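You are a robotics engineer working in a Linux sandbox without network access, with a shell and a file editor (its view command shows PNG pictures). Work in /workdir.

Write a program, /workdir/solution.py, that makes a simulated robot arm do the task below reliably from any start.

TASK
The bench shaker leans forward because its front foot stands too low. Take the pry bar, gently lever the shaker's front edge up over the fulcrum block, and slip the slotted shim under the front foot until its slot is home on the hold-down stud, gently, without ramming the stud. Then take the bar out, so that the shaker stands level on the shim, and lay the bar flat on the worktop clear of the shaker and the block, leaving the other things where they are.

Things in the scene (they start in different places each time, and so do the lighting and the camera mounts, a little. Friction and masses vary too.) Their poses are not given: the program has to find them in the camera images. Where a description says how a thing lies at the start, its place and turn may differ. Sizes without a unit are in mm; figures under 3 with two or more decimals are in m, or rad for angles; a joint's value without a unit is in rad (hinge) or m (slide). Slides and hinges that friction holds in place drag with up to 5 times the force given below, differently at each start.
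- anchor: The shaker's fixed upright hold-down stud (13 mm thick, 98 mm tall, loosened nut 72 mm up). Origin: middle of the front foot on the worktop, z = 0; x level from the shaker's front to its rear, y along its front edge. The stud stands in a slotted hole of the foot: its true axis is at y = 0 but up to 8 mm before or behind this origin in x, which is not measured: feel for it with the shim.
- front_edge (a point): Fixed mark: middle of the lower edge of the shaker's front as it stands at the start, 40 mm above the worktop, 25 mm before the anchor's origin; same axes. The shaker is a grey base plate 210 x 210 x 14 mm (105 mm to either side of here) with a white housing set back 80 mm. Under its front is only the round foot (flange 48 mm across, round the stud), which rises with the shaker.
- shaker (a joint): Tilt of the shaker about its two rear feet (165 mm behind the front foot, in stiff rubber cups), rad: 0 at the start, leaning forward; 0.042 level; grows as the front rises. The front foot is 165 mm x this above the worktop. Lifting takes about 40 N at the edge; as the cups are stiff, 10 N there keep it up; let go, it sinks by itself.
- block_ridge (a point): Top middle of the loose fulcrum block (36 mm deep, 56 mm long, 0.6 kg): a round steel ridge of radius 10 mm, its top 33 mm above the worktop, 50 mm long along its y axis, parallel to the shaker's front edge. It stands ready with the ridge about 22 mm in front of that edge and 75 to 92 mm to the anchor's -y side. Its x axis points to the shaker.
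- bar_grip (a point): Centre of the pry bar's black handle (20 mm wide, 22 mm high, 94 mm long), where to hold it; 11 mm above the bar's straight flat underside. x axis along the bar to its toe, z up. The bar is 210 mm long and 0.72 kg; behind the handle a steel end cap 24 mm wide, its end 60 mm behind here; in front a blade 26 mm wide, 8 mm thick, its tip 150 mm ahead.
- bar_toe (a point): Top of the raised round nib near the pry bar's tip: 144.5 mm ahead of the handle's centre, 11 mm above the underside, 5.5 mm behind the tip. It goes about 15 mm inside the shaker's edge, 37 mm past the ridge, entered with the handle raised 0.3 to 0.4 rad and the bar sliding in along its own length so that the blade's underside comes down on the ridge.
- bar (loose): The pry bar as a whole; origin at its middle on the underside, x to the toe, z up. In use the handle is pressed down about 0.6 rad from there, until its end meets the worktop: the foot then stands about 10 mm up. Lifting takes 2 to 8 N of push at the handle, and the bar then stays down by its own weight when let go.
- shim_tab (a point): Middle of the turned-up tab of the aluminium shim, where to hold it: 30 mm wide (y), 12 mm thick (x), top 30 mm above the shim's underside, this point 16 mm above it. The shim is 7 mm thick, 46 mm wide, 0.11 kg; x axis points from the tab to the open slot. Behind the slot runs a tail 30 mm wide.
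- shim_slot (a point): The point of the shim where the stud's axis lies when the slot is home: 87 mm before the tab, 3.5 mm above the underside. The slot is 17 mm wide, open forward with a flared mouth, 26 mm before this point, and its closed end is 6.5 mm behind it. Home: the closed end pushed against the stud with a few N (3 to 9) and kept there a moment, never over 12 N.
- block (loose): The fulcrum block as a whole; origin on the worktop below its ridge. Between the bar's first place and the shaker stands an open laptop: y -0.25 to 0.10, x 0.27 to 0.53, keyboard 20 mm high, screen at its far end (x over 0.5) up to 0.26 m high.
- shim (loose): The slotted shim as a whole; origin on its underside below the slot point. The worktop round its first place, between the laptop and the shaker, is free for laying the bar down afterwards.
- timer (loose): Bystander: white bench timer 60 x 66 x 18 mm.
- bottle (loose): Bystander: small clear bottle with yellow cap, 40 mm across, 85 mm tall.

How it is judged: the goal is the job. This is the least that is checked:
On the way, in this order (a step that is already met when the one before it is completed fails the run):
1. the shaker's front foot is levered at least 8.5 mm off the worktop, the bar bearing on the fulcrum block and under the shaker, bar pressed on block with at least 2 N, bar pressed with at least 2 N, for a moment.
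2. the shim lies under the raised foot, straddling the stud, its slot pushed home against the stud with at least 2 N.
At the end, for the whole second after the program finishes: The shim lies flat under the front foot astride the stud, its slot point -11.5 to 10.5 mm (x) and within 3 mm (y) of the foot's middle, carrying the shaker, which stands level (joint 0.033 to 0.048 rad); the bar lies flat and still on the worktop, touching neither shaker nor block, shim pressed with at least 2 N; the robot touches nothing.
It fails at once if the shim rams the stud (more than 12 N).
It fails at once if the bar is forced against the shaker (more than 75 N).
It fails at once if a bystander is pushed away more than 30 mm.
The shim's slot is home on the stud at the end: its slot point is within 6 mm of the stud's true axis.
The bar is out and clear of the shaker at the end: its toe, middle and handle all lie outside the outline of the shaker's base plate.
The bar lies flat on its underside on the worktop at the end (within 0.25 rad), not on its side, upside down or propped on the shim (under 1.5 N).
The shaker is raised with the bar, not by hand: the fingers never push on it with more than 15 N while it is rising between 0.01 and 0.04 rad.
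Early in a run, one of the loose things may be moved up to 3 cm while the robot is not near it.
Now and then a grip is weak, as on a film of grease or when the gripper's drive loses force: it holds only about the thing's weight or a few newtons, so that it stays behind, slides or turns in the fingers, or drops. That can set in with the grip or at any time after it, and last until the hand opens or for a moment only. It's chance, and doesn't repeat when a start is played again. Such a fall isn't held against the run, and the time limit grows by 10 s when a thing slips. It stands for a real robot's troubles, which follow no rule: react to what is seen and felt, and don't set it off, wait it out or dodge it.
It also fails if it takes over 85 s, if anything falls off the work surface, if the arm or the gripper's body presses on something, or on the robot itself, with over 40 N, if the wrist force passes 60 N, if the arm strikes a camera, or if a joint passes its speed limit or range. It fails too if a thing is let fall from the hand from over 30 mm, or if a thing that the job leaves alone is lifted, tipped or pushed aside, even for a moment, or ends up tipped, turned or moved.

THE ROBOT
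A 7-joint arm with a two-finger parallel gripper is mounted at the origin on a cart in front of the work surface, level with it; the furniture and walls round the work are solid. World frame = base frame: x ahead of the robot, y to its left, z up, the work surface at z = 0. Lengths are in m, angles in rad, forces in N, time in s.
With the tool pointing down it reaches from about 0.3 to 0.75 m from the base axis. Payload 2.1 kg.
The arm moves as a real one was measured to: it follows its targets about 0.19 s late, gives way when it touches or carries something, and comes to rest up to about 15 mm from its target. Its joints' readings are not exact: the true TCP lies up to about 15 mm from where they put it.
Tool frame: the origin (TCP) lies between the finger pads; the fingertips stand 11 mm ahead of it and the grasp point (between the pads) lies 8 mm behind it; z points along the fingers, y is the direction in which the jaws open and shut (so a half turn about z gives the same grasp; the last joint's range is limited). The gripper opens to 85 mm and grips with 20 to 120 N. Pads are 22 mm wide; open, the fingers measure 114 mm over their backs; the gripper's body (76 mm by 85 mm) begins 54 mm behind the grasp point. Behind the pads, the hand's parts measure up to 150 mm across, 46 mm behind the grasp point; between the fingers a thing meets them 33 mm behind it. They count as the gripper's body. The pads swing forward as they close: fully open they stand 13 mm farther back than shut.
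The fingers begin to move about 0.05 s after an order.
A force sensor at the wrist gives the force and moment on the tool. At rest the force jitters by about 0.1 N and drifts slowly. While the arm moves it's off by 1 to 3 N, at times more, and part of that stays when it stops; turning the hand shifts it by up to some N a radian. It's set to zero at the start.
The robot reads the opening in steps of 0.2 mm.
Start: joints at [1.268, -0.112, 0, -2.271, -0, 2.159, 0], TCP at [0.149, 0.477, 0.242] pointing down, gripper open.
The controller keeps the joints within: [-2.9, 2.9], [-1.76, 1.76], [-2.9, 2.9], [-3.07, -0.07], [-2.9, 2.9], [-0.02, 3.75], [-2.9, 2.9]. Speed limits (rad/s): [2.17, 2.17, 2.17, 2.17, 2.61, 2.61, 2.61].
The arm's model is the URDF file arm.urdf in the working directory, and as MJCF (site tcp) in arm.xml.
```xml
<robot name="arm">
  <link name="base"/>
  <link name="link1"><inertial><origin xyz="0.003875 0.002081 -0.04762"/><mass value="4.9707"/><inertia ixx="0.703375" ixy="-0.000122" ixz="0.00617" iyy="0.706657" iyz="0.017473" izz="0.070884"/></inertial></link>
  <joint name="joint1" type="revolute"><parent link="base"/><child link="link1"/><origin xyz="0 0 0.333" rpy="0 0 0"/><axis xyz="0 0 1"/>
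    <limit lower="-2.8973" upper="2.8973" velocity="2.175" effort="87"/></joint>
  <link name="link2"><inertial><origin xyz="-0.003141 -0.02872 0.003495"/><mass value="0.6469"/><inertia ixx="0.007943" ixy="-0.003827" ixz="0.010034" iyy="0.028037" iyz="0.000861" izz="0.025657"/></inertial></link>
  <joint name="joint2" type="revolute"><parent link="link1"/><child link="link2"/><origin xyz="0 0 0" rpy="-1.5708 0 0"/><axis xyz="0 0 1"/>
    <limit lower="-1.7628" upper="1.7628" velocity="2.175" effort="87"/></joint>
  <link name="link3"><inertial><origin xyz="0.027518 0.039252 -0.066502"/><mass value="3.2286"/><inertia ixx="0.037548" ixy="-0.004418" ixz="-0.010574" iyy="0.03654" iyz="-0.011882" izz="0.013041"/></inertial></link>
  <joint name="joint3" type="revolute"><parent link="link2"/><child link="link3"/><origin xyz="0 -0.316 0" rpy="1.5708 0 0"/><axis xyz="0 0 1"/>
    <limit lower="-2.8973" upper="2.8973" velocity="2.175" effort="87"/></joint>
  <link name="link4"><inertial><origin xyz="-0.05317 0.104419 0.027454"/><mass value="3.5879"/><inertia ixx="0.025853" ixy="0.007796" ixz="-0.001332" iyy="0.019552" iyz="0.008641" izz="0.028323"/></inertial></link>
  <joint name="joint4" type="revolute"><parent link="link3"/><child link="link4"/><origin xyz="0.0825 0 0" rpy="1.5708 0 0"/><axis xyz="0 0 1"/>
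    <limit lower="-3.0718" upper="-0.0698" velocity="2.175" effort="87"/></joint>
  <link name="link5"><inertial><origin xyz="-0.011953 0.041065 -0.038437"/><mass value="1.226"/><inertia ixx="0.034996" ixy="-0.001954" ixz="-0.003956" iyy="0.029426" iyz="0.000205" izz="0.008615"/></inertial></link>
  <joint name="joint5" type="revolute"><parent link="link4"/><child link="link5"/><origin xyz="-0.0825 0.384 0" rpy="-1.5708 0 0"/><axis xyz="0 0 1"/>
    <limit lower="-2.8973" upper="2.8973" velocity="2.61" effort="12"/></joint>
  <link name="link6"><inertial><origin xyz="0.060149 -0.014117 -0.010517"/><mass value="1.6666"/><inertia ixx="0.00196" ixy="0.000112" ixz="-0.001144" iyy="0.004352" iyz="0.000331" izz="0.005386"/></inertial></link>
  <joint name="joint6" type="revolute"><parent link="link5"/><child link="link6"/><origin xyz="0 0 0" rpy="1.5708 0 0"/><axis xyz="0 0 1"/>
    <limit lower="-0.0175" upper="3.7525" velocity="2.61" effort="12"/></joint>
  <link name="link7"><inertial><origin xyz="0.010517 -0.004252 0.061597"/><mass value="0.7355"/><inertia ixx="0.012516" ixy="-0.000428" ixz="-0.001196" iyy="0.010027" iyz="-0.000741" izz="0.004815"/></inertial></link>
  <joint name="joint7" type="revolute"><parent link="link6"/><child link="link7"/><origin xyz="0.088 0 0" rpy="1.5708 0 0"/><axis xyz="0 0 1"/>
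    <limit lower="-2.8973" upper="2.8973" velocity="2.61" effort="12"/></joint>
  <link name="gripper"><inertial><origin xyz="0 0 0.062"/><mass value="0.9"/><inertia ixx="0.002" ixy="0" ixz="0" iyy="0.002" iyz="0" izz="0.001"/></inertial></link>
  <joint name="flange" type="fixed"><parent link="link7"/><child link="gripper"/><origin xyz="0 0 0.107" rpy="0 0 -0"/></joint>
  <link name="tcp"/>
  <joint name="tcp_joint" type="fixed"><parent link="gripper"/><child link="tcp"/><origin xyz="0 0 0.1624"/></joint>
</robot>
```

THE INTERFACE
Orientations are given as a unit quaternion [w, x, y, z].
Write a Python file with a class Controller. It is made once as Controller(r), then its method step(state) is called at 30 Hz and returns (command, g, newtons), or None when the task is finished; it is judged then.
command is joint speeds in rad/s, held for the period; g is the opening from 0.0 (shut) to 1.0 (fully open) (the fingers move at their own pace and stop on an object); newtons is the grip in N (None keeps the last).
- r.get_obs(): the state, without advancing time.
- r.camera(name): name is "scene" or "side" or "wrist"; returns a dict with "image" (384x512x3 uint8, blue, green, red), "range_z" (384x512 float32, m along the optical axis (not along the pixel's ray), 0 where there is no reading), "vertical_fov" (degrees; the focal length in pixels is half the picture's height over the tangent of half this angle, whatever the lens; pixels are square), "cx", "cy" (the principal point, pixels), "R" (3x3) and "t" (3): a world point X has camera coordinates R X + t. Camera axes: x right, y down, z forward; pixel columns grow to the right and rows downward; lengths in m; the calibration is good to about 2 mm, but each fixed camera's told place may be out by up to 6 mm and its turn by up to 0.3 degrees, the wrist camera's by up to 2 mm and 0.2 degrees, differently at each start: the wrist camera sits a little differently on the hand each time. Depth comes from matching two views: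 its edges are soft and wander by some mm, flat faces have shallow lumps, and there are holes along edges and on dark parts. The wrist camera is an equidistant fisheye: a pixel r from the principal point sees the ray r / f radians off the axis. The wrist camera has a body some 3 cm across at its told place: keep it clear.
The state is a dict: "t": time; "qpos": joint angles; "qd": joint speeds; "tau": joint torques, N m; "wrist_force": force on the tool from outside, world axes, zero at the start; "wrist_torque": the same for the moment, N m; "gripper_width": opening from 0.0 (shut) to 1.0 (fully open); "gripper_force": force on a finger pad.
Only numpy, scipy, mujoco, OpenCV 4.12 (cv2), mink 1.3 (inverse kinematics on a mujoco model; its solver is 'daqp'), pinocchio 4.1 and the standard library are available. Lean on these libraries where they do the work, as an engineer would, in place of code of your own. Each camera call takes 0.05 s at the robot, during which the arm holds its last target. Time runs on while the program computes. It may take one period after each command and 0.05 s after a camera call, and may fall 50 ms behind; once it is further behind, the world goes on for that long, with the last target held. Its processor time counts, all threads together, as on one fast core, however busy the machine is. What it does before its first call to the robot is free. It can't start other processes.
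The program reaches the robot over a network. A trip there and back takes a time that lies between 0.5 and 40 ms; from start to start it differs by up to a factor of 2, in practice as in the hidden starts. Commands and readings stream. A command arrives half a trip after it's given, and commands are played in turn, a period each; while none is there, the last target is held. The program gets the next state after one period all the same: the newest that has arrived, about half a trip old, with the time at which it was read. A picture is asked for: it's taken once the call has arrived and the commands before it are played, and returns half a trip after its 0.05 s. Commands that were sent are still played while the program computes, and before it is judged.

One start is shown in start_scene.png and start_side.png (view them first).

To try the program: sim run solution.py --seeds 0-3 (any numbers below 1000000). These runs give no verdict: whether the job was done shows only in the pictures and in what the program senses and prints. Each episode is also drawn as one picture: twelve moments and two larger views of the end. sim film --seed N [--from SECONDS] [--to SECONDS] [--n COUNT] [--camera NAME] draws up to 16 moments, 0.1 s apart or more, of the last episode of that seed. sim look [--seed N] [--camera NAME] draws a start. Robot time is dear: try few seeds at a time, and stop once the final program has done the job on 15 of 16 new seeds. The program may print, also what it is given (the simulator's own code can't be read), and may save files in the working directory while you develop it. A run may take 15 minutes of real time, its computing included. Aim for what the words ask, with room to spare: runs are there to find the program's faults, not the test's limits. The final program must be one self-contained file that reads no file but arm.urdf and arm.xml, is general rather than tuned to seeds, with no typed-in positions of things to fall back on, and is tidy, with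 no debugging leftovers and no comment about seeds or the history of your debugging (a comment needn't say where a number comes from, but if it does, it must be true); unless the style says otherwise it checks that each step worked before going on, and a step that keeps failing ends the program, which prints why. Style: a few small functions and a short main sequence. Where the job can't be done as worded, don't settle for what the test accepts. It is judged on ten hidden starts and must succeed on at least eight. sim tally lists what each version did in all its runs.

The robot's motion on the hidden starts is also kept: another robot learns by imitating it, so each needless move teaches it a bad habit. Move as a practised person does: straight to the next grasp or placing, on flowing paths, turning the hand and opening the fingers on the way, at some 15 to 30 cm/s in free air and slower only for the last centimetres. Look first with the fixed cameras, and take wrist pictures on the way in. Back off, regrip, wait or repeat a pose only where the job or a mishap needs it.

View /workdir/start_scene.png

View /workdir/start_side.png

```bash
cd /workdir; ls -la; cat arm.xml; sim --help; sim run --help; sim film --help; sim look --help; nproc; python -V
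```

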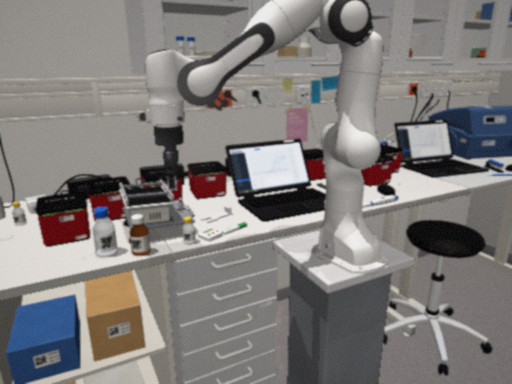

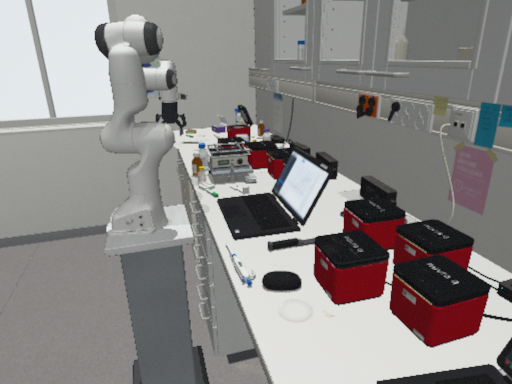

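```text
total 624
drwxr-xr-x  3 agent agent   4096 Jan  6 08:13 .
drwxr-xr-x 23 root  root    4096 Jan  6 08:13 ..
-rw-r--r--  1 agent agent   3563 Jan  1  1970 arm.urdf
-rw-r--r--  1 agent agent   2533 Jan  1  1970 arm.xml
drwxr-xr-x  2 agent agent   4096 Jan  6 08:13 pics
-rw-r--r--  1 agent agent 331005 Jan  1  1970 start_scene.png
-rw-r--r--  1 agent agent 285204 Jan  1  1970 start_side.png
<mujoco model="arm">
  <compiler angle="radian" eulerseq="XYZ"/>
  <worldbody>
    <body name="link1" pos="0 0 0.333" euler="0 0 0">
      <joint name="joint1" axis="0 0 1" range="-2.8973 2.8973" armature="0.186"/>
      <inertial pos="0.003875 0.002081 -0.04762" mass="4.9707" fullinertia="0.703375 0.706657 0.070884 -0.000122 0.00617 0.017473"/>
      <body name="link2" pos="0 0 0" euler="-1.5708 0 0">
        <joint name="joint2" axis="0 0 1" range="-1.7628 1.7628" armature="0.12"/>
        <inertial pos="-0.003141 -0.02872 0.003495" mass="0.6469" fullinertia="0.007943 0.028037 0.025657 -0.003827 0.010034 0.000861"/>
        <body name="link3" pos="0 -0.316 0" euler="1.5708 0 0">
          <joint name="joint3" axis="0 0 1" range="-2.8973 2.8973" armature="0.113"/>
          <inertial pos="0.027518 0.039252 -0.066502" mass="3.2286" fullinertia="0.037548 0.03654 0.013041 -0.004418 -0.010574 -0.011882"/>
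          <body name="link4" pos="0.0825 0 0" euler="1.5708 0 0">
            <joint name="joint4" axis="0 0 1" range="-3.0718 -0.0698" armature="0.0824"/>
            <inertial pos="-0.05317 0.104419 0.027454" mass="3.5879" fullinertia="0.025853 0.019552 0.028323 0.007796 -0.001332 0.008641"/>
            <body name="link5" pos="-0.0825 0.384 0" euler="-1.5708 0 0">
              <joint name="joint5" axis="0 0 1" range="-2.8973 2.8973" armature="0.0737"/>
              <inertial pos="-0.011953 0.041065 -0.038437" mass="1.226" fullinertia="0.034996 0.029426 0.008615 -0.001954 -0.003956 0.000205"/>
              <body name="link6" pos="0 0 0" euler="1.5708 0 0">
                <joint name="joint6" axis="0 0 1" range="-0.0175 3.7525" armature="0.0347"/>
                <inertial pos="0.060149 -0.014117 -0.010517" mass="1.6666" fullinertia="0.00196 0.004352 0.005386 0.000112 -0.001144 0.000331"/>
                <body name="link7" pos="0.088 0 0" euler="1.5708 0 0">
                  <joint name="joint7" axis="0 0 1" range="-2.8973 2.8973" armature="0.0344"/>
                  <inertial pos="0.010517 -0.004252 0.061597" mass="0.7355" fullinertia="0.012516 0.010027 0.004815 -0.000428 -0.001196 -0.000741"/>
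                  <body name="gripper" pos="0 0 0.107" euler="0 0 -0">
                    <inertial pos="0 0 0.062" mass="0.9" diaginertia="0.002 0.002 0.001"/>
                    <site name="tcp" pos="0 0 0.1624"/>
                  </body>
                </body>
              </body>
            </body>
          </body>
        </body>
      </body>
    </body>
  </worldbody>
</mujoco>usage: sim [-h] {run,look,film,tally} ...

positional arguments:
  {run,look,film,tally}

options:
  -h, --help            show this help message and exit
usage: sim run [-h] [--seeds SEEDS] [--film] program

positional arguments:
  program

options:
  -h, --help     show this help message and exit
  --seeds SEEDS
  --film
usage: sim film [-h] [--seed SEED] [--from START] [--to STOP] [--n N]
                [--camera CAMERA]

options:
  -h, --help       show this help message and exit
  --seed SEED
  --from START
  --to STOP
  --n N
  --camera CAMERA
usage: sim look [-h] [--seed SEED] [--camera CAMERA]

options:
  -h, --help       show this help message and exit
  --seed SEED
  --camera CAMERA
4
Python 3.13.15
```

```bash
cd /workdir; mkdir -p d; cat > cap.py <<'E'
import numpy as np, pickle, time
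class Controller:
    def __init__(s,r):
        s.r=r
        o=r.get_obs(); print(o)
        d={n:r.camera(n) for n in ('scene','side','wrist')}
        d['obs']=o
        for n in ('scene','side','wrist'): print(n,{k:v for k,v in d[n].items() if k not in('image','range_z')})
        pickle.dump(d,open('/workdir/d/cap_%d.pkl'%int(time.time()*10),'wb'))
    def step(s,st): return None
E
sim run cap.py --seeds 0-3; ls d pics; sim look --seed 0 --camera wrist
```

```text
seed 0: ran (1.49 s)
  peaks (forces smoothed over 0.04 s; joint_speed as a share of its limit): {'wrist_N': 0.04, 'joint_speed': 0.0}
  printed:
    {'t': 0.0, 'qpos': array([ 1.26799711e+00, -1.10944232e-01,  2.57524626e-06, -2.27091611e+00,
            9.26623794e-08,  2.15912012e+00,  2.43435606e-06]), 'qd': array([-0.00138674, -0.00021864, -0.00123378, -0.00036692,  0.00044804,
            0.0020996 ,  0.00024691]), 'tau': array([-3.83158736e-03, -2.63583091e+01, -1.08565788e-01,  2.24535420e+01,
            5.79074280e-01,  2.44881051e+00,  4.29247250e-02]), 'wrist_force': array([0., 0., 0.]), 'wrist_torque': array([-0.00214796, -0.00138938, -0.00323088]), 'gripper_force': 0.0, 'gripper_width': 0.9989929742388759}
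    scene {'vertical_fov': 52.888055128186494, 'cx': 257.218958053128, 'cy': 191.53770198009275, 'R': array([[-0.47124354, -0.88156964, -0.02764955],
           [-0.26842365,  0.17320658, -0.9476013 ],
           [ 0.84016562, -0.43912919, -0.31825662]]), 't': array([0.23964542, 0.14505915, 1.1774716 ])}
    side {'vertical_fov': 55.94432110490223, 'cx': 254.08205944425384, 'cy': 190.11348743924418, 'R': array([[ 0.9572289 , -0.28849224, -0.02202414],
           [-0.11524489, -0.31034984, -0.94361093],
           [ 0.26538925,  0.90578982, -0.33032309]]), 't': array([-0.37904689,  0.12375379,  1.37691948])}
    wrist {'vertical_fov': 65.70646984690485, 'cx': 254.9281520605288, 'cy': 190.58361338486847, 'R': array([[-9.53920645e-01,  3.00058892e-01,  2.53405755e-04],
           [ 2.89429975e-01,  9.19906694e-01,  2.64578842e-01],
           [ 7.91561246e-02,  2.52460563e-01, -9.64364025e-01]]), 't': array([-0.0257889 , -0.51614891,  0.24579985])}
seed 1: ran (1.49 s)
  peaks (forces smoothed over 0.04 s; joint_speed as a share of its limit): {'wrist_N': 0.04, 'joint_speed': 0.0}
  printed:
    {'t': 0.0, 'qpos': array([ 1.26799873e+00, -1.10942746e-01,  3.15319112e-07, -2.27091772e+00,
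            5.50432886e-07,  2.15912440e+00, -7.68674741e-07]), 'qd': array([-0.00119342,  0.00027232,  0.00128841,  0.00077673,  0.00061398,
            0.00109613,  0.00062565]), 'tau': array([-3.26252391e-03, -2.63540747e+01, -1.06530171e-01,  2.24585826e+01,
            5.82846205e-01,  2.45043681e+00,  4.28584261e-02]), 'wrist_force': array([0., 0., 0.]), 'wrist_torque': array([ 0.00318826, -0.0072946 ,  0.00215818]), 'gripper_force': 0.0, 'gripper_width': 0.9989929742388759}
    scene {'vertical_fov': 52.888055128186494, 'cx': 257.218958053128, 'cy': 191.53770198009275, 'R': array([[-0.44832759, -0.89385241, -0.00549986],
           [-0.28201626,  0.14728353, -0.94803713],
           [ 0.84821531, -0.42348015, -0.31811218]]), 't': array([0.27967875, 0.15651507, 1.16805118])}
    side {'vertical_fov': 55.94432110490223, 'cx': 254.08205944425384, 'cy': 190.11348743924418, 'R': array([[ 0.96074692, -0.27723739, -0.01023685],
           [-0.10849757, -0.34151838, -0.93359171],
           [ 0.25533045,  0.89805603, -0.35819231]]), 't': array([-0.38616246,  0.10222105,  1.38187911])}
    wrist {'vertical_fov': 65.70646984690485, 'cx': 254.9281520605288, 'cy': 190.58361338486847, 'R': array([[-9.53920645e-01,  3.00058892e-01,  2.53405755e-04],
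           [ 2.89429975e-01,  9.19906694e-01,  2.64578842e-01],
           [ 7.91561246e-02,  2.52460563e-01, -9.64364025e-01]]), 't': array([-0.02578895, -0.51614897,  0.24580005])}
seed 2: ran (1.48 s)
  peaks (forces smoothed over 0.04 s; joint_speed as a share of its limit): {'wrist_N': 0.04, 'joint_speed': 0.0}
  printed:
    {'t': 0.0, 'qpos': array([ 1.26800091e+00, -1.10942691e-01,  1.35755726e-06, -2.27091626e+00,
           -1.21262904e-06,  2.15912570e+00,  3.11289580e-07]), 'qd': array([ 0.00075934,  0.00079977,  0.00065331, -0.00133069,  0.00045079,
            0.0004216 ,  0.000217  ]), 'tau': array([-3.90797706e-03, -2.63579614e+01, -1.12858775e-01,  2.24534958e+01,
            5.80234331e-01,  2.44909789e+00,  3.83445817e-02]), 'wrist_force': array([0., 0., 0.]), 'wrist_torque': array([ 0.00080295,  0.00418906, -0.00228152]), 'gripper_force': 0.0, 'gripper_width': 0.9989929742388759}
    scene {'vertical_fov': 52.888055128186494, 'cx': 257.218958053128, 'cy': 191.53770198009275, 'R': array([[-0.45452991, -0.89073073,  0.00114991],
           [-0.28771541,  0.14559593, -0.94658421],
           [ 0.84298423, -0.43058168, -0.32245467]]), 't': array([0.2427443 , 0.15462702, 1.18257323])}
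    side {'vertical_fov': 55.94432110490223, 'cx': 254.08205944425384, 'cy': 190.11348743924418, 'R': array([[ 0.96043331, -0.27800572, -0.01675322],
           [-0.10635364, -0.31049863, -0.94460547],
           [ 0.25740387,  0.90901233, -0.32778015]]), 't': array([-0.38970572,  0.14368167,  1.38004548])}
    wrist {'vertical_fov': 65.70646984690485, 'cx': 254.9281520605288, 'cy': 190.58361338486847, 'R': array([[-9.53920645e-01,  3.00058892e-01,  2.53405755e-04],
           [ 2.89429975e-01,  9.19906694e-01,  2.64578842e-01],
           [ 7.91561246e-02,  2.52460563e-01, -9.64364025e-01]]), 't': array([-0.0257892 , -0.5161493 ,  0.24580032])}
seed 3: ran (1.48 s)
  peaks (forces smoothed over 0.04 s; joint_speed as a share of its limit): {'wrist_N': 0.04, 'joint_speed': 0.0}
  printed:
    {'t': 0.0, 'qpos': array([ 1.26799934e+00, -1.10942983e-01, -2.60985564e-07, -2.27091644e+00,
            2.73145000e-06,  2.15912355e+00,  8.22278411e-07]), 'qd': array([ 6.92779789e-05,  1.06068190e-03, -3.99817944e-04, -1.02288869e-03,
           -1.89691157e-04, -7.11696717e-04,  4.46028553e-05]), 'tau': array([ 3.91014780e-04, -2.63561531e+01, -1.10648056e-01,  2.24496288e+01,
            5.80124245e-01,  2.45155563e+00,  4.37421578e-02]), 'wrist_force': array([0., 0., 0.]), 'wrist_torque': array([-0.00212193, -0.00294986, -0.00451085]), 'gripper_force': 0.0, 'gripper_width': 0.9989929742388759}
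    scene {'vertical_fov': 52.888055128186494, 'cx': 257.218958053128, 'cy': 191.53770198009275, 'R': array([[-0.43980655, -0.89778272,  0.02358794],
           [-0.29253427,  0.11837597, -0.9488998 ],
           [ 0.8491136 , -0.42423263, -0.31469474]]), 't': array([0.26284858, 0.17638195, 1.17736281])}
    side {'vertical_fov': 55.94432110490223, 'cx': 254.08205944425384, 'cy': 190.11348743924418, 'R': array([[ 0.96065176, -0.27632294,  0.02817484],
           [-0.06996254, -0.33889275, -0.9382201 ],
           [ 0.26879998,  0.89933161, -0.34489017]]), 't': array([-0.39206793,  0.09574496,  1.38410843])}
    wrist {'vertical_fov': 65.70646984690485, 'cx': 254.9281520605288, 'cy': 190.58361338486847, 'R': array([[-9.53920544e-01,  3.00059214e-01,  2.53558407e-04],
           [ 2.89430331e-01,  9.19906605e-01,  2.64578761e-01],
           [ 7.91560450e-02,  2.52460503e-01, -9.64364047e-01]]), 't': array([-0.02578914, -0.51614899,  0.24580001])}
4 run
d:
cap_17992235073.pkl
cap_17992235074.pkl
cap_17992235076.pkl
cap_17992235077.pkl

pics:
picture: /workdir/pics/look_1.png
```

```bash
cd /workdir; ls pics; cat > v.py <<'E'
import pickle,glob,cv2,numpy as np
def cloud(c,fish=False):
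    z=c['range_z'];h,w=z.shape;f=h/2/np.tan(np.radians(c['vertical_fov'])/2)
    u,v=np.meshgrid((np.arange(w)-c['cx'])/f,(np.arange(h)-c['cy'])/f)
    if fish:
        r=np.hypot(u,v)+1e-9;k=np.tan(r)/r;u=u*k;v=v*k
    P=np.stack([u*z,v*z,z],-1)
    return (P-c['t'])@c['R']
if __name__=='__main__':
  fs=sorted(glob.glob('d/cap*'))
  D=[pickle.load(open(f,'rb')) for f in fs]
  cv2.imwrite('a.png',np.vstack([np.hstack([d['wrist']['image'] for d in D[i:i+2]]) for i in (0,2)]))
  cv2.imwrite('b.png',np.vstack([np.hstack([cv2.resize(d['scene']['image'][150:280,60:280],None,fx=4,fy=4,interpolation=cv2.INTER_CUBIC) for d in D[i:i+2]]) for i in (0,2)]))
  cv2.imwrite('c.png',np.vstack([np.hstack([cv2.resize(d['side']['image'][120:290,170:390],None,fx=4,fy=4,interpolation=cv2.INTER_CUBIC) for d in D[i:i+2]]) for i in (0,2)]))
E
python v.py
```

View /workdir/a.png

View /workdir/b.png

View /workdir/c.png

```text
look_1.png
```

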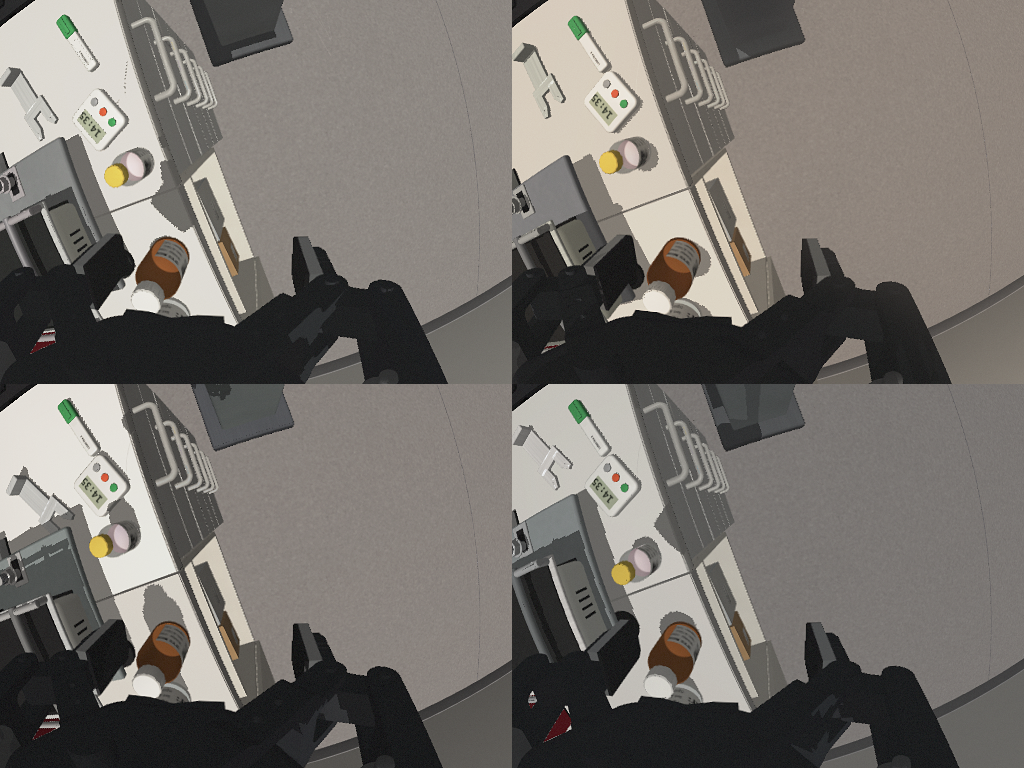

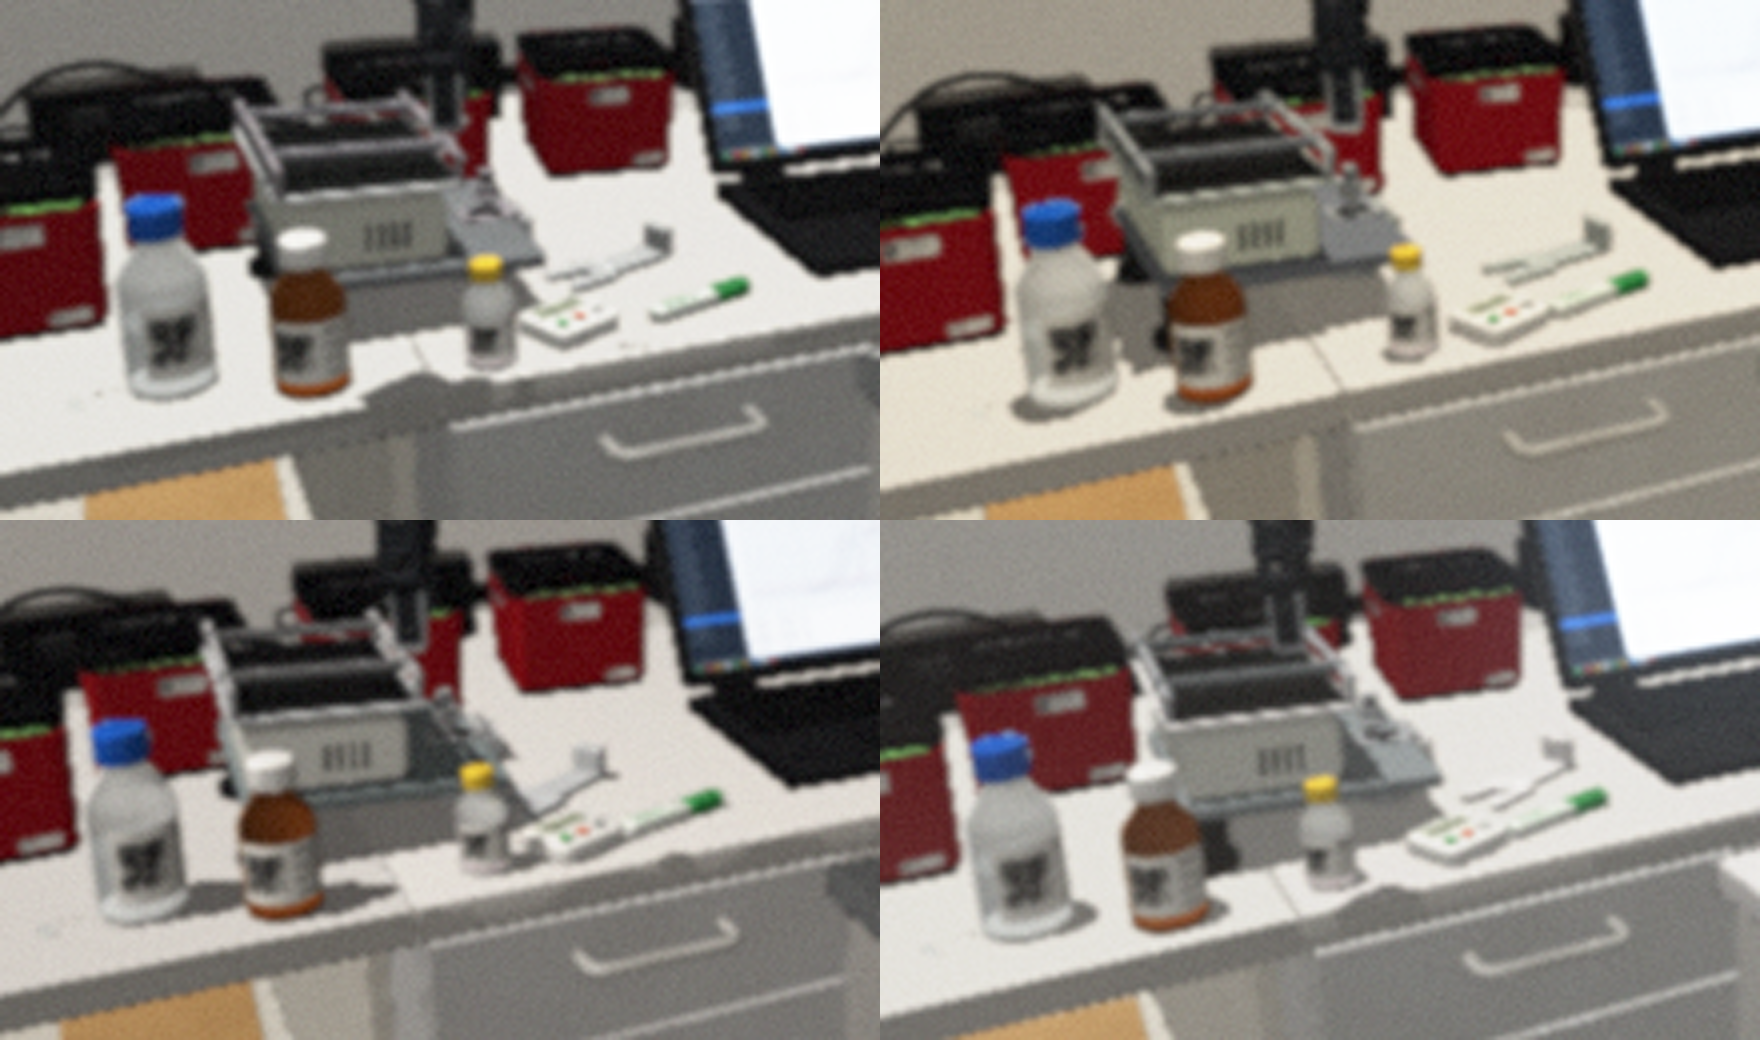

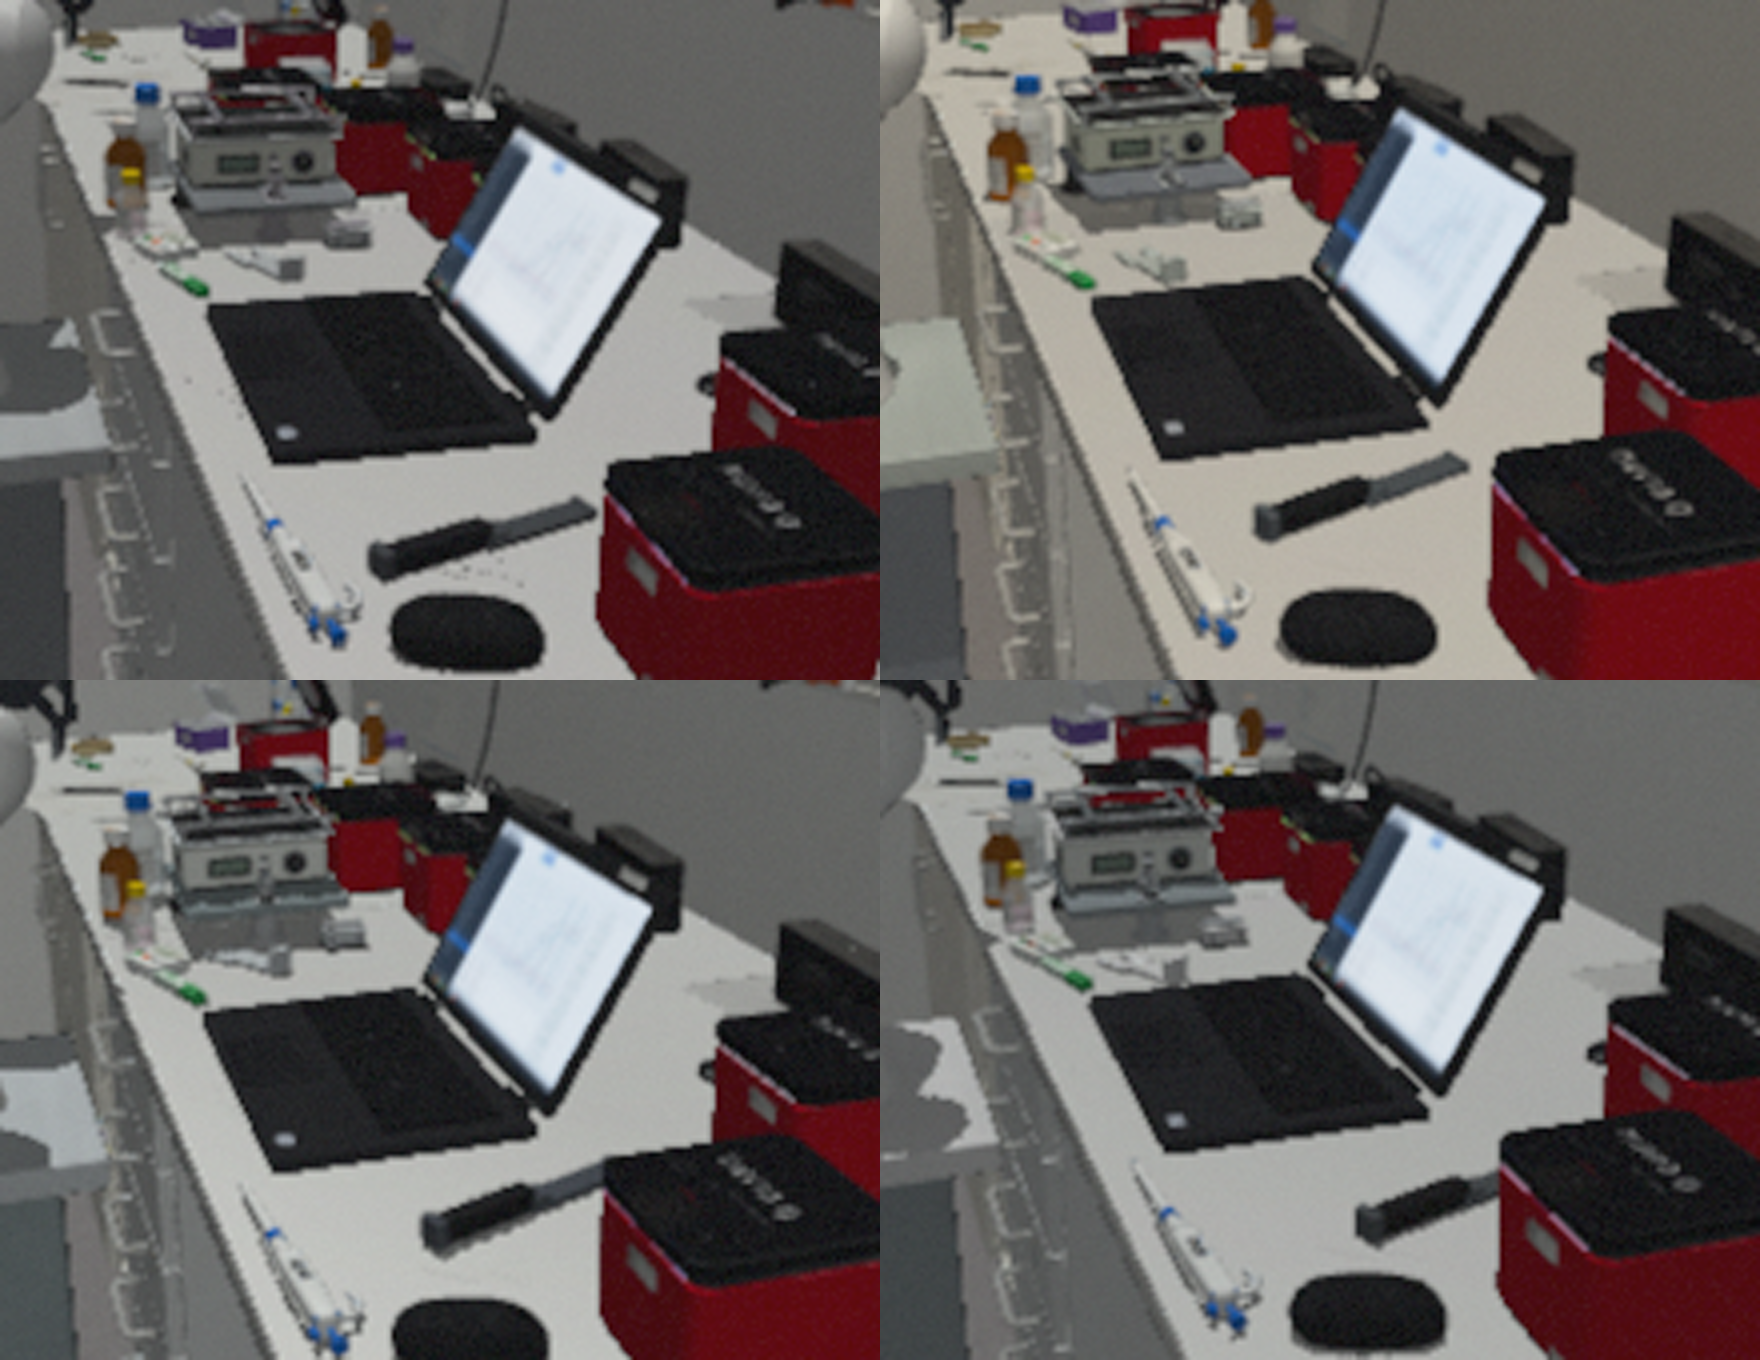

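```bash
cd /workdir; cat > v2.py <<'E'
from v import *
import matplotlib; matplotlib.use('Agg'); import matplotlib.pyplot as plt
fs=sorted(glob.glob('d/cap*'))
D=[pickle.load(open(f,'rb')) for f in fs]
fig,ax=plt.subplots(3,1,figsize=(18,18))
for a,n in zip(ax,('scene','side','wrist')):
    c=D[0][n];P=cloud(c,n=='wrist')[c['range_z']>0]
    P=P[(P[:,2]>-.03)&(P[:,2]<.3)]
    s=a.scatter(-P[:,1],P[:,0],c=P[:,2],s=6,vmin=-.01,vmax=.08,cmap='turbo');a.set_xlim(-.8,.7);a.set_ylim(.2,.8);a.set_aspect(1);a.grid()
    print(n,-c['R'].T@c['t'])
plt.tight_layout();plt.savefig('a.png',dpi=90)
E
python v2.py
```

View /workdir/a.png

```text
Traceback (most recent call last):
  File "/workdir/v2.py", line 2, in <module>
    import matplotlib; matplotlib.use('Agg'); import matplotlib.pyplot as plt
    ^^^^^^^^^^^^^^^^^
ModuleNotFoundError: No module named 'matplotlib'
```

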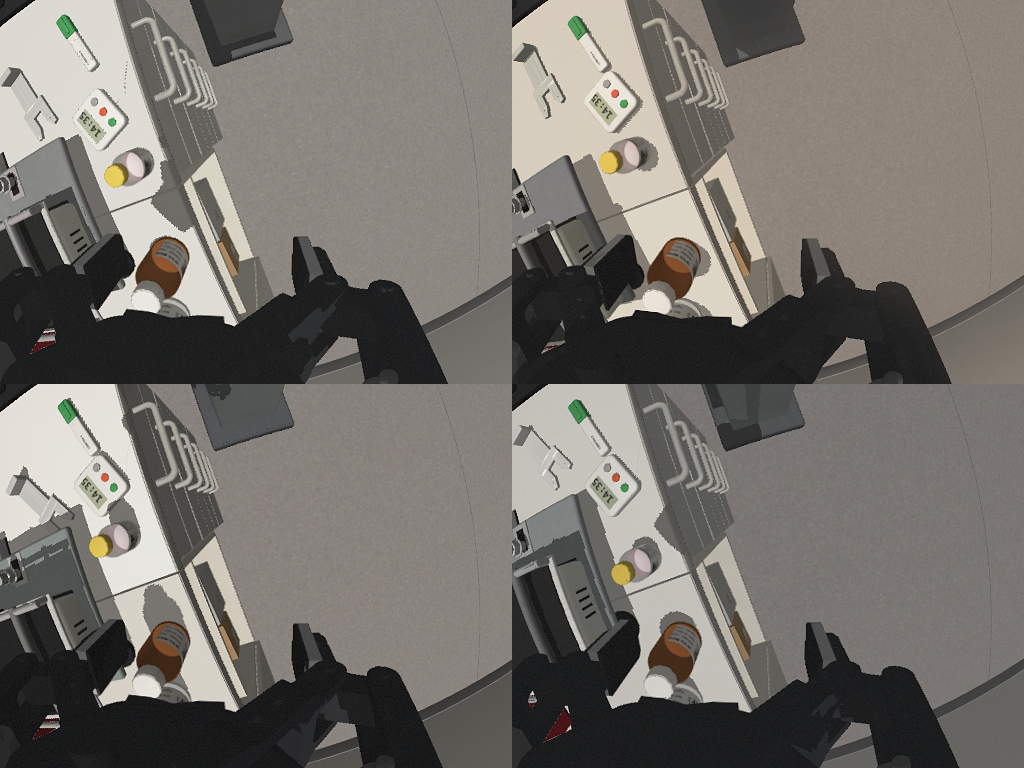

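```bash
cd /workdir; cat >> v.py <<'E'
def top(P,x0,x1,y0,y1,s,zl=(-.01,.08),col=None,rad=2,grid=.1):
    im=np.zeros((int((x1-x0)*s),int((y1-y0)*s),3),np.uint8)
    if col is None: col=cv2.applyColorMap((np.clip((P[:,2]-zl[0])/(zl[1]-zl[0]),0,1)*255).astype(np.uint8)[:,None],cv2.COLORMAP_TURBO)[:,0]
    m=(P[:,0]>x0)&(P[:,0]<x1)&(P[:,1]>y0)&(P[:,1]<y1);P=P[m];col=col[m]
    for i in np.argsort(P[:,2]): cv2.circle(im,(int((y1-P[i,1])*s),int((x1-P[i,0])*s)),rad,tuple(map(int,col[i])),-1)
    for x in np.arange(np.ceil(x0/grid)*grid,x1,grid): cv2.line(im,(0,int((x1-x)*s)),(20,int((x1-x)*s)),(255,255,255));cv2.putText(im,'%.2f'%x,(22,int((x1-x)*s)),0,.45,(255,255,255))
    for y in np.arange(np.ceil(y0/grid)*grid,y1,grid): cv2.line(im,(int((y1-y)*s),0),(int((y1-y)*s),20),(255,255,255));cv2.putText(im,'%.2f'%y,(int((y1-y)*s),32),0,.45,(255,255,255))
    return im
E
cat > v2.py <<'E'
from v import *
fs=sorted(glob.glob('d/cap*'))
D=[pickle.load(open(f,'rb')) for f in fs]
o=[]
for n in ('scene','side','wrist'):
    c=D[0][n];P=cloud(c,n=='wrist')[c['range_z']>0]
    P=P[(P[:,2]>-.03)&(P[:,2]<.3)]
    o.append(top(P,.2,.72,-.7,.8,1100))
    print(n,-c['R'].T@c['t'])
cv2.imwrite('a.png',np.vstack(o))
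E
python v2.py
```

View /workdir/a.png

```text
scene [-0.83251448  0.71457725  0.53167863]
side [ 0.01129099 -1.32066255  0.57824169]
wrist [0.10533183 0.42049234 0.3736093 ]
```

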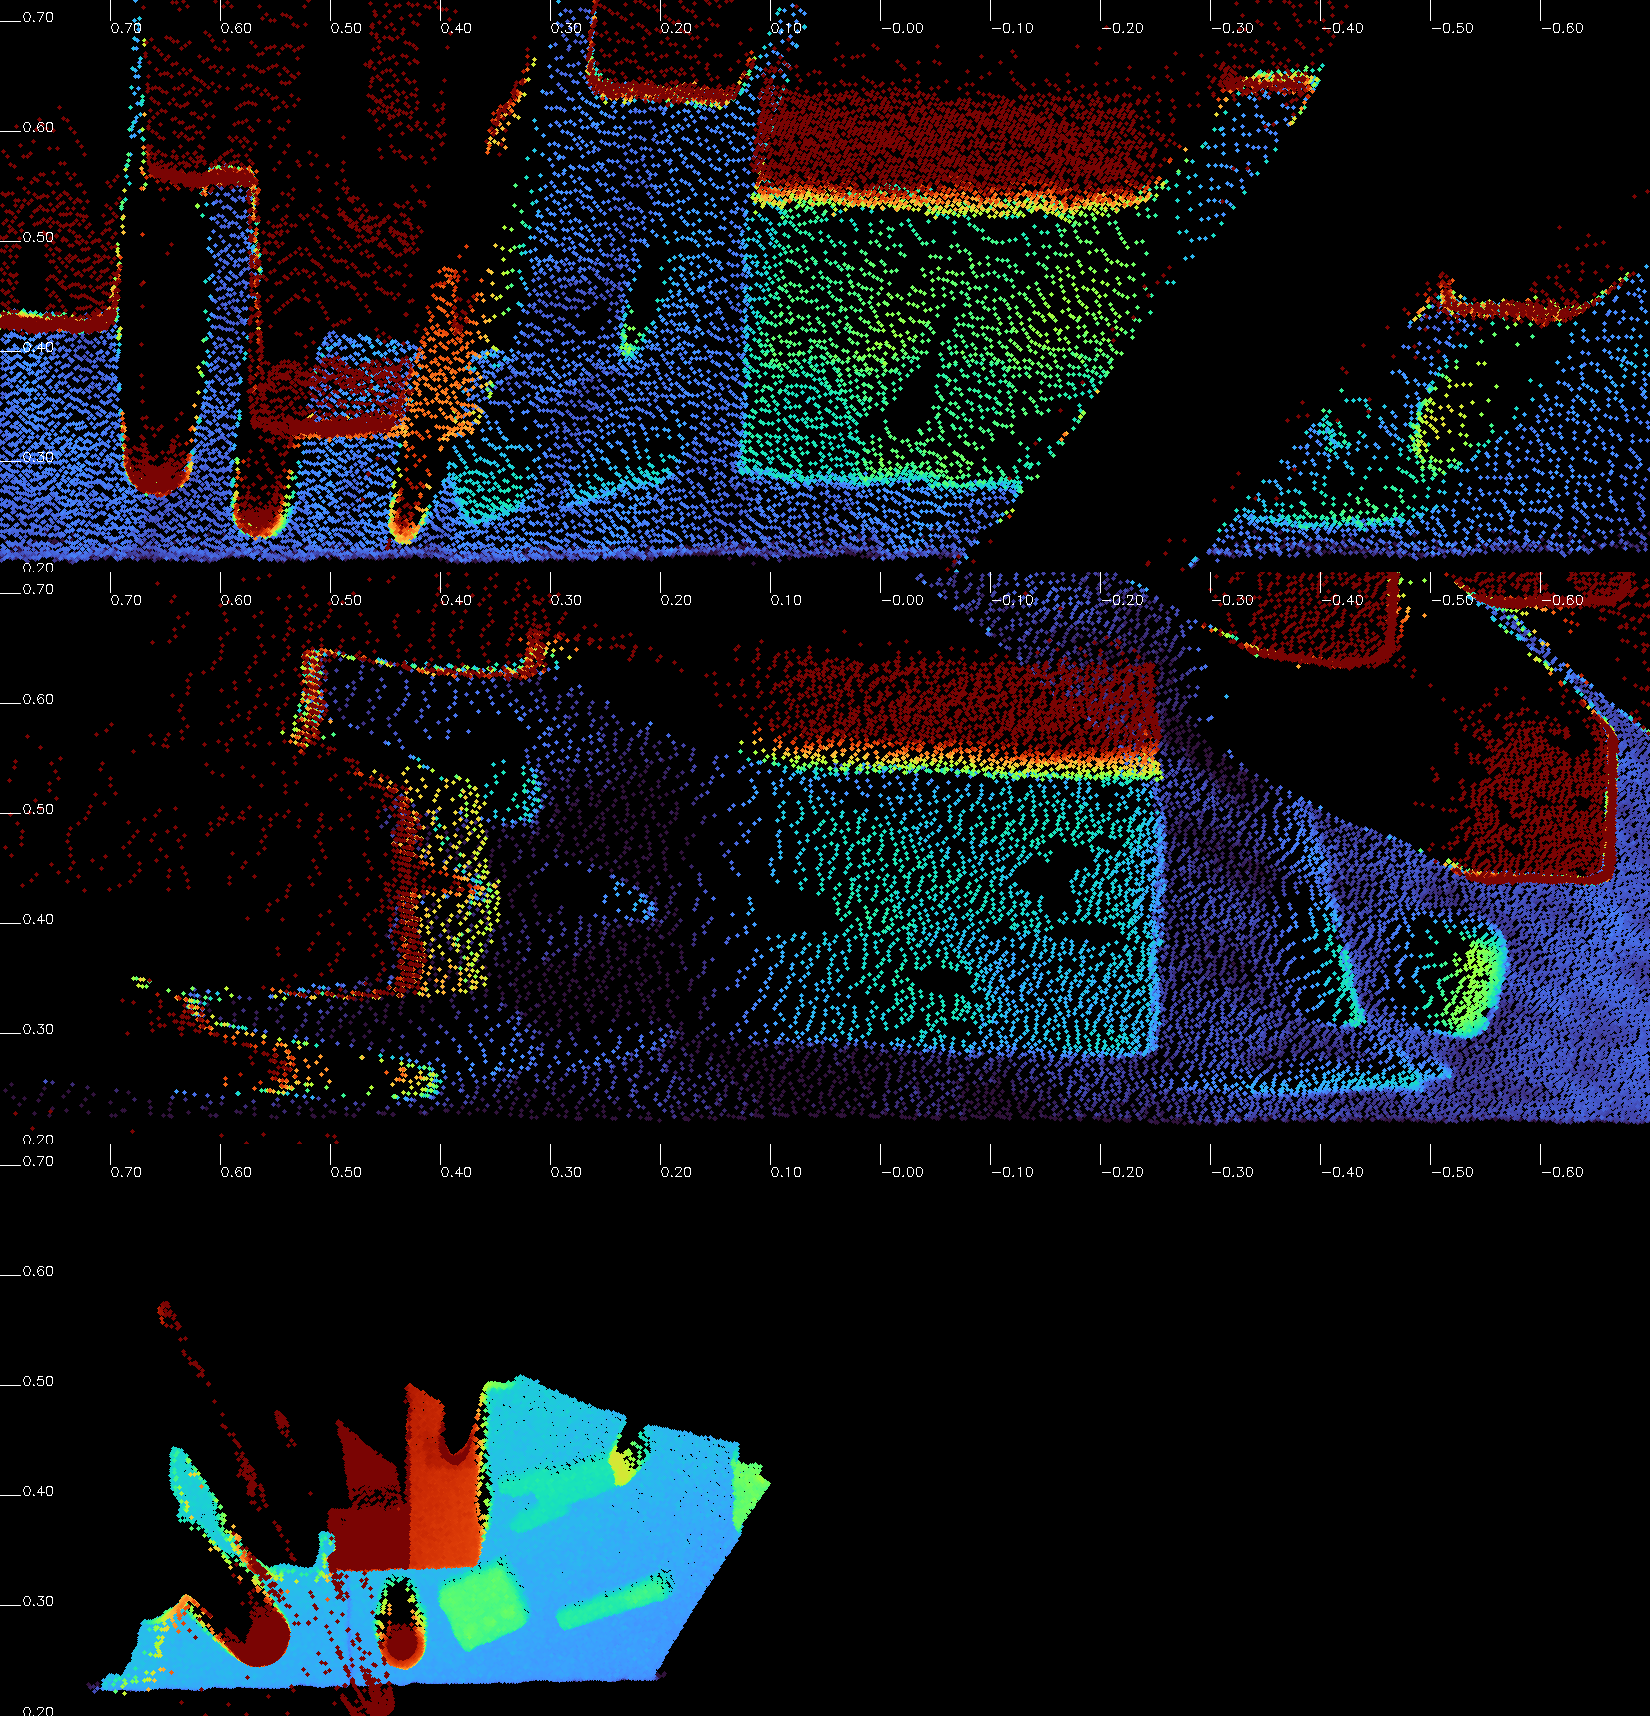

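```bash
cd /workdir; cat > ex1.py <<'E'
import numpy as np, pickle, time, mujoco, mink
from scipy.spatial.transform import Rotation as Ro
DT=1/30
m=mujoco.MjModel.from_xml_path('arm.xml')
def ik(q,p,yaw,pitch=0):
    c=mink.Configuration(m);c.update(q)
    t=mink.FrameTask('tcp','site',1,1);R=Ro.from_euler('ZY',[yaw,pitch]).as_matrix()@np.diag([-1,1,-1])
    t.set_target(mink.SE3.from_rotation_and_translation(mink.SO3.from_matrix(R),np.array(p,float)))
    po=mink.PostureTask(m,cost=np.array([0,0,.01,0,0,0,0]));po.set_target(np.zeros(7))
    for i in range(60): c.integrate_inplace(np.clip(mink.solve_ik(c,[t,po],1,'daqp',damping=1e-4),-.2,.2),1)
    return c.q.copy()
Q=np.array([.5,0,0,-2.2,0,2.2,2.])
W=[(ik(Q,*a),T) for a,T in [(((.44,.28,.24),1.57),2),(((.47,.27,.12),1.57),1.2),(((.52,.24,.11),1.57,.4),1.2),(((.42,.22,.09),1.8),1.2),(((.40,.0,.15),1.),1.3),(((.37,-.39,.22),.25),2),(((.37,-.40,.10),.25),1.2)]]
class Controller:
    def __init__(s,r):
        s.r=r;s.log=[];s.pics=[];s.st=r.get_obs();s.q=s.st['qpos'].copy();s.g=s.run();s.w=1
    def pic(s,tag,n='wrist'):
        c=s.r.camera(n);c['obs']=s.r.get_obs();c['tag']=tag;c['name']=n;s.pics.append(c)
    def run(s):
        s.pic('s','side');s.pic('s','scene');s.pic('s')
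        for k,(q,T) in enumerate(W):
            q0=s.q.copy();N=int(T/DT)
            for i in range(N):
                u=(i+1)/N;u=u*u*(3-2*u)
                yield q0+(q-q0)*u
                if i==int(N*.75): s.pic('m%d'%k)
            for i in range(20): yield q
            s.pic('r%d'%k)
        for w in (.5,.25,0):
            s.w=w
            for i in range(15): yield q
            s.pic('g')
        q0=q
        for p in [(.37,-.37,.10),(.37,-.40,.10),(.37,-.4,.13),(.37,-.4,.10)]:
            q=ik(q0,p,.25)
            for i in range(45): yield q0+(q-q0)*(i+1)/45
            q0=q
    def step(s,st):
        s.st=st
        q=next(s.g,None)
        if q is None:
            pickle.dump((s.log,s.pics),open('/workdir/d/ex1_%d.pkl'%int(time.time()*1000),'wb'));return None
        s.log.append(dict(st,qt=s.q.copy()))
        v=(q-s.q)/DT;s.q=q
        return v,s.w,None
E
sim run ex1.py --seeds 0-2; ls d pics
```

```text
seed 0: ran (24.87 s)
  peaks (forces smoothed over 0.04 s; joint_speed as a share of its limit): {'wrist_N': 1.64, 'joint_speed': 0.6}
seed 1: ran (24.9 s)
  peaks (forces smoothed over 0.04 s; joint_speed as a share of its limit): {'wrist_N': 1.64, 'joint_speed': 0.6}
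seed 2: ran (24.86 s)
  peaks (forces smoothed over 0.04 s; joint_speed as a share of its limit): {'wrist_N': 1.64, 'joint_speed': 0.6}
seed 0 drawn, picture: /workdir/pics/film_7_0.png
seed 1 drawn, picture: /workdir/pics/film_7_1.png
seed 2 drawn, picture: /workdir/pics/film_7_2.png
3 run
d:
cap_17992235073.pkl
cap_17992235074.pkl
cap_17992235076.pkl
cap_17992235077.pkl
ex1_1799223737224.pkl
ex1_1799223737960.pkl
ex1_1799223744011.pkl

pics:
film_7_0.png
film_7_1.png
film_7_2.png
look_1.png
```

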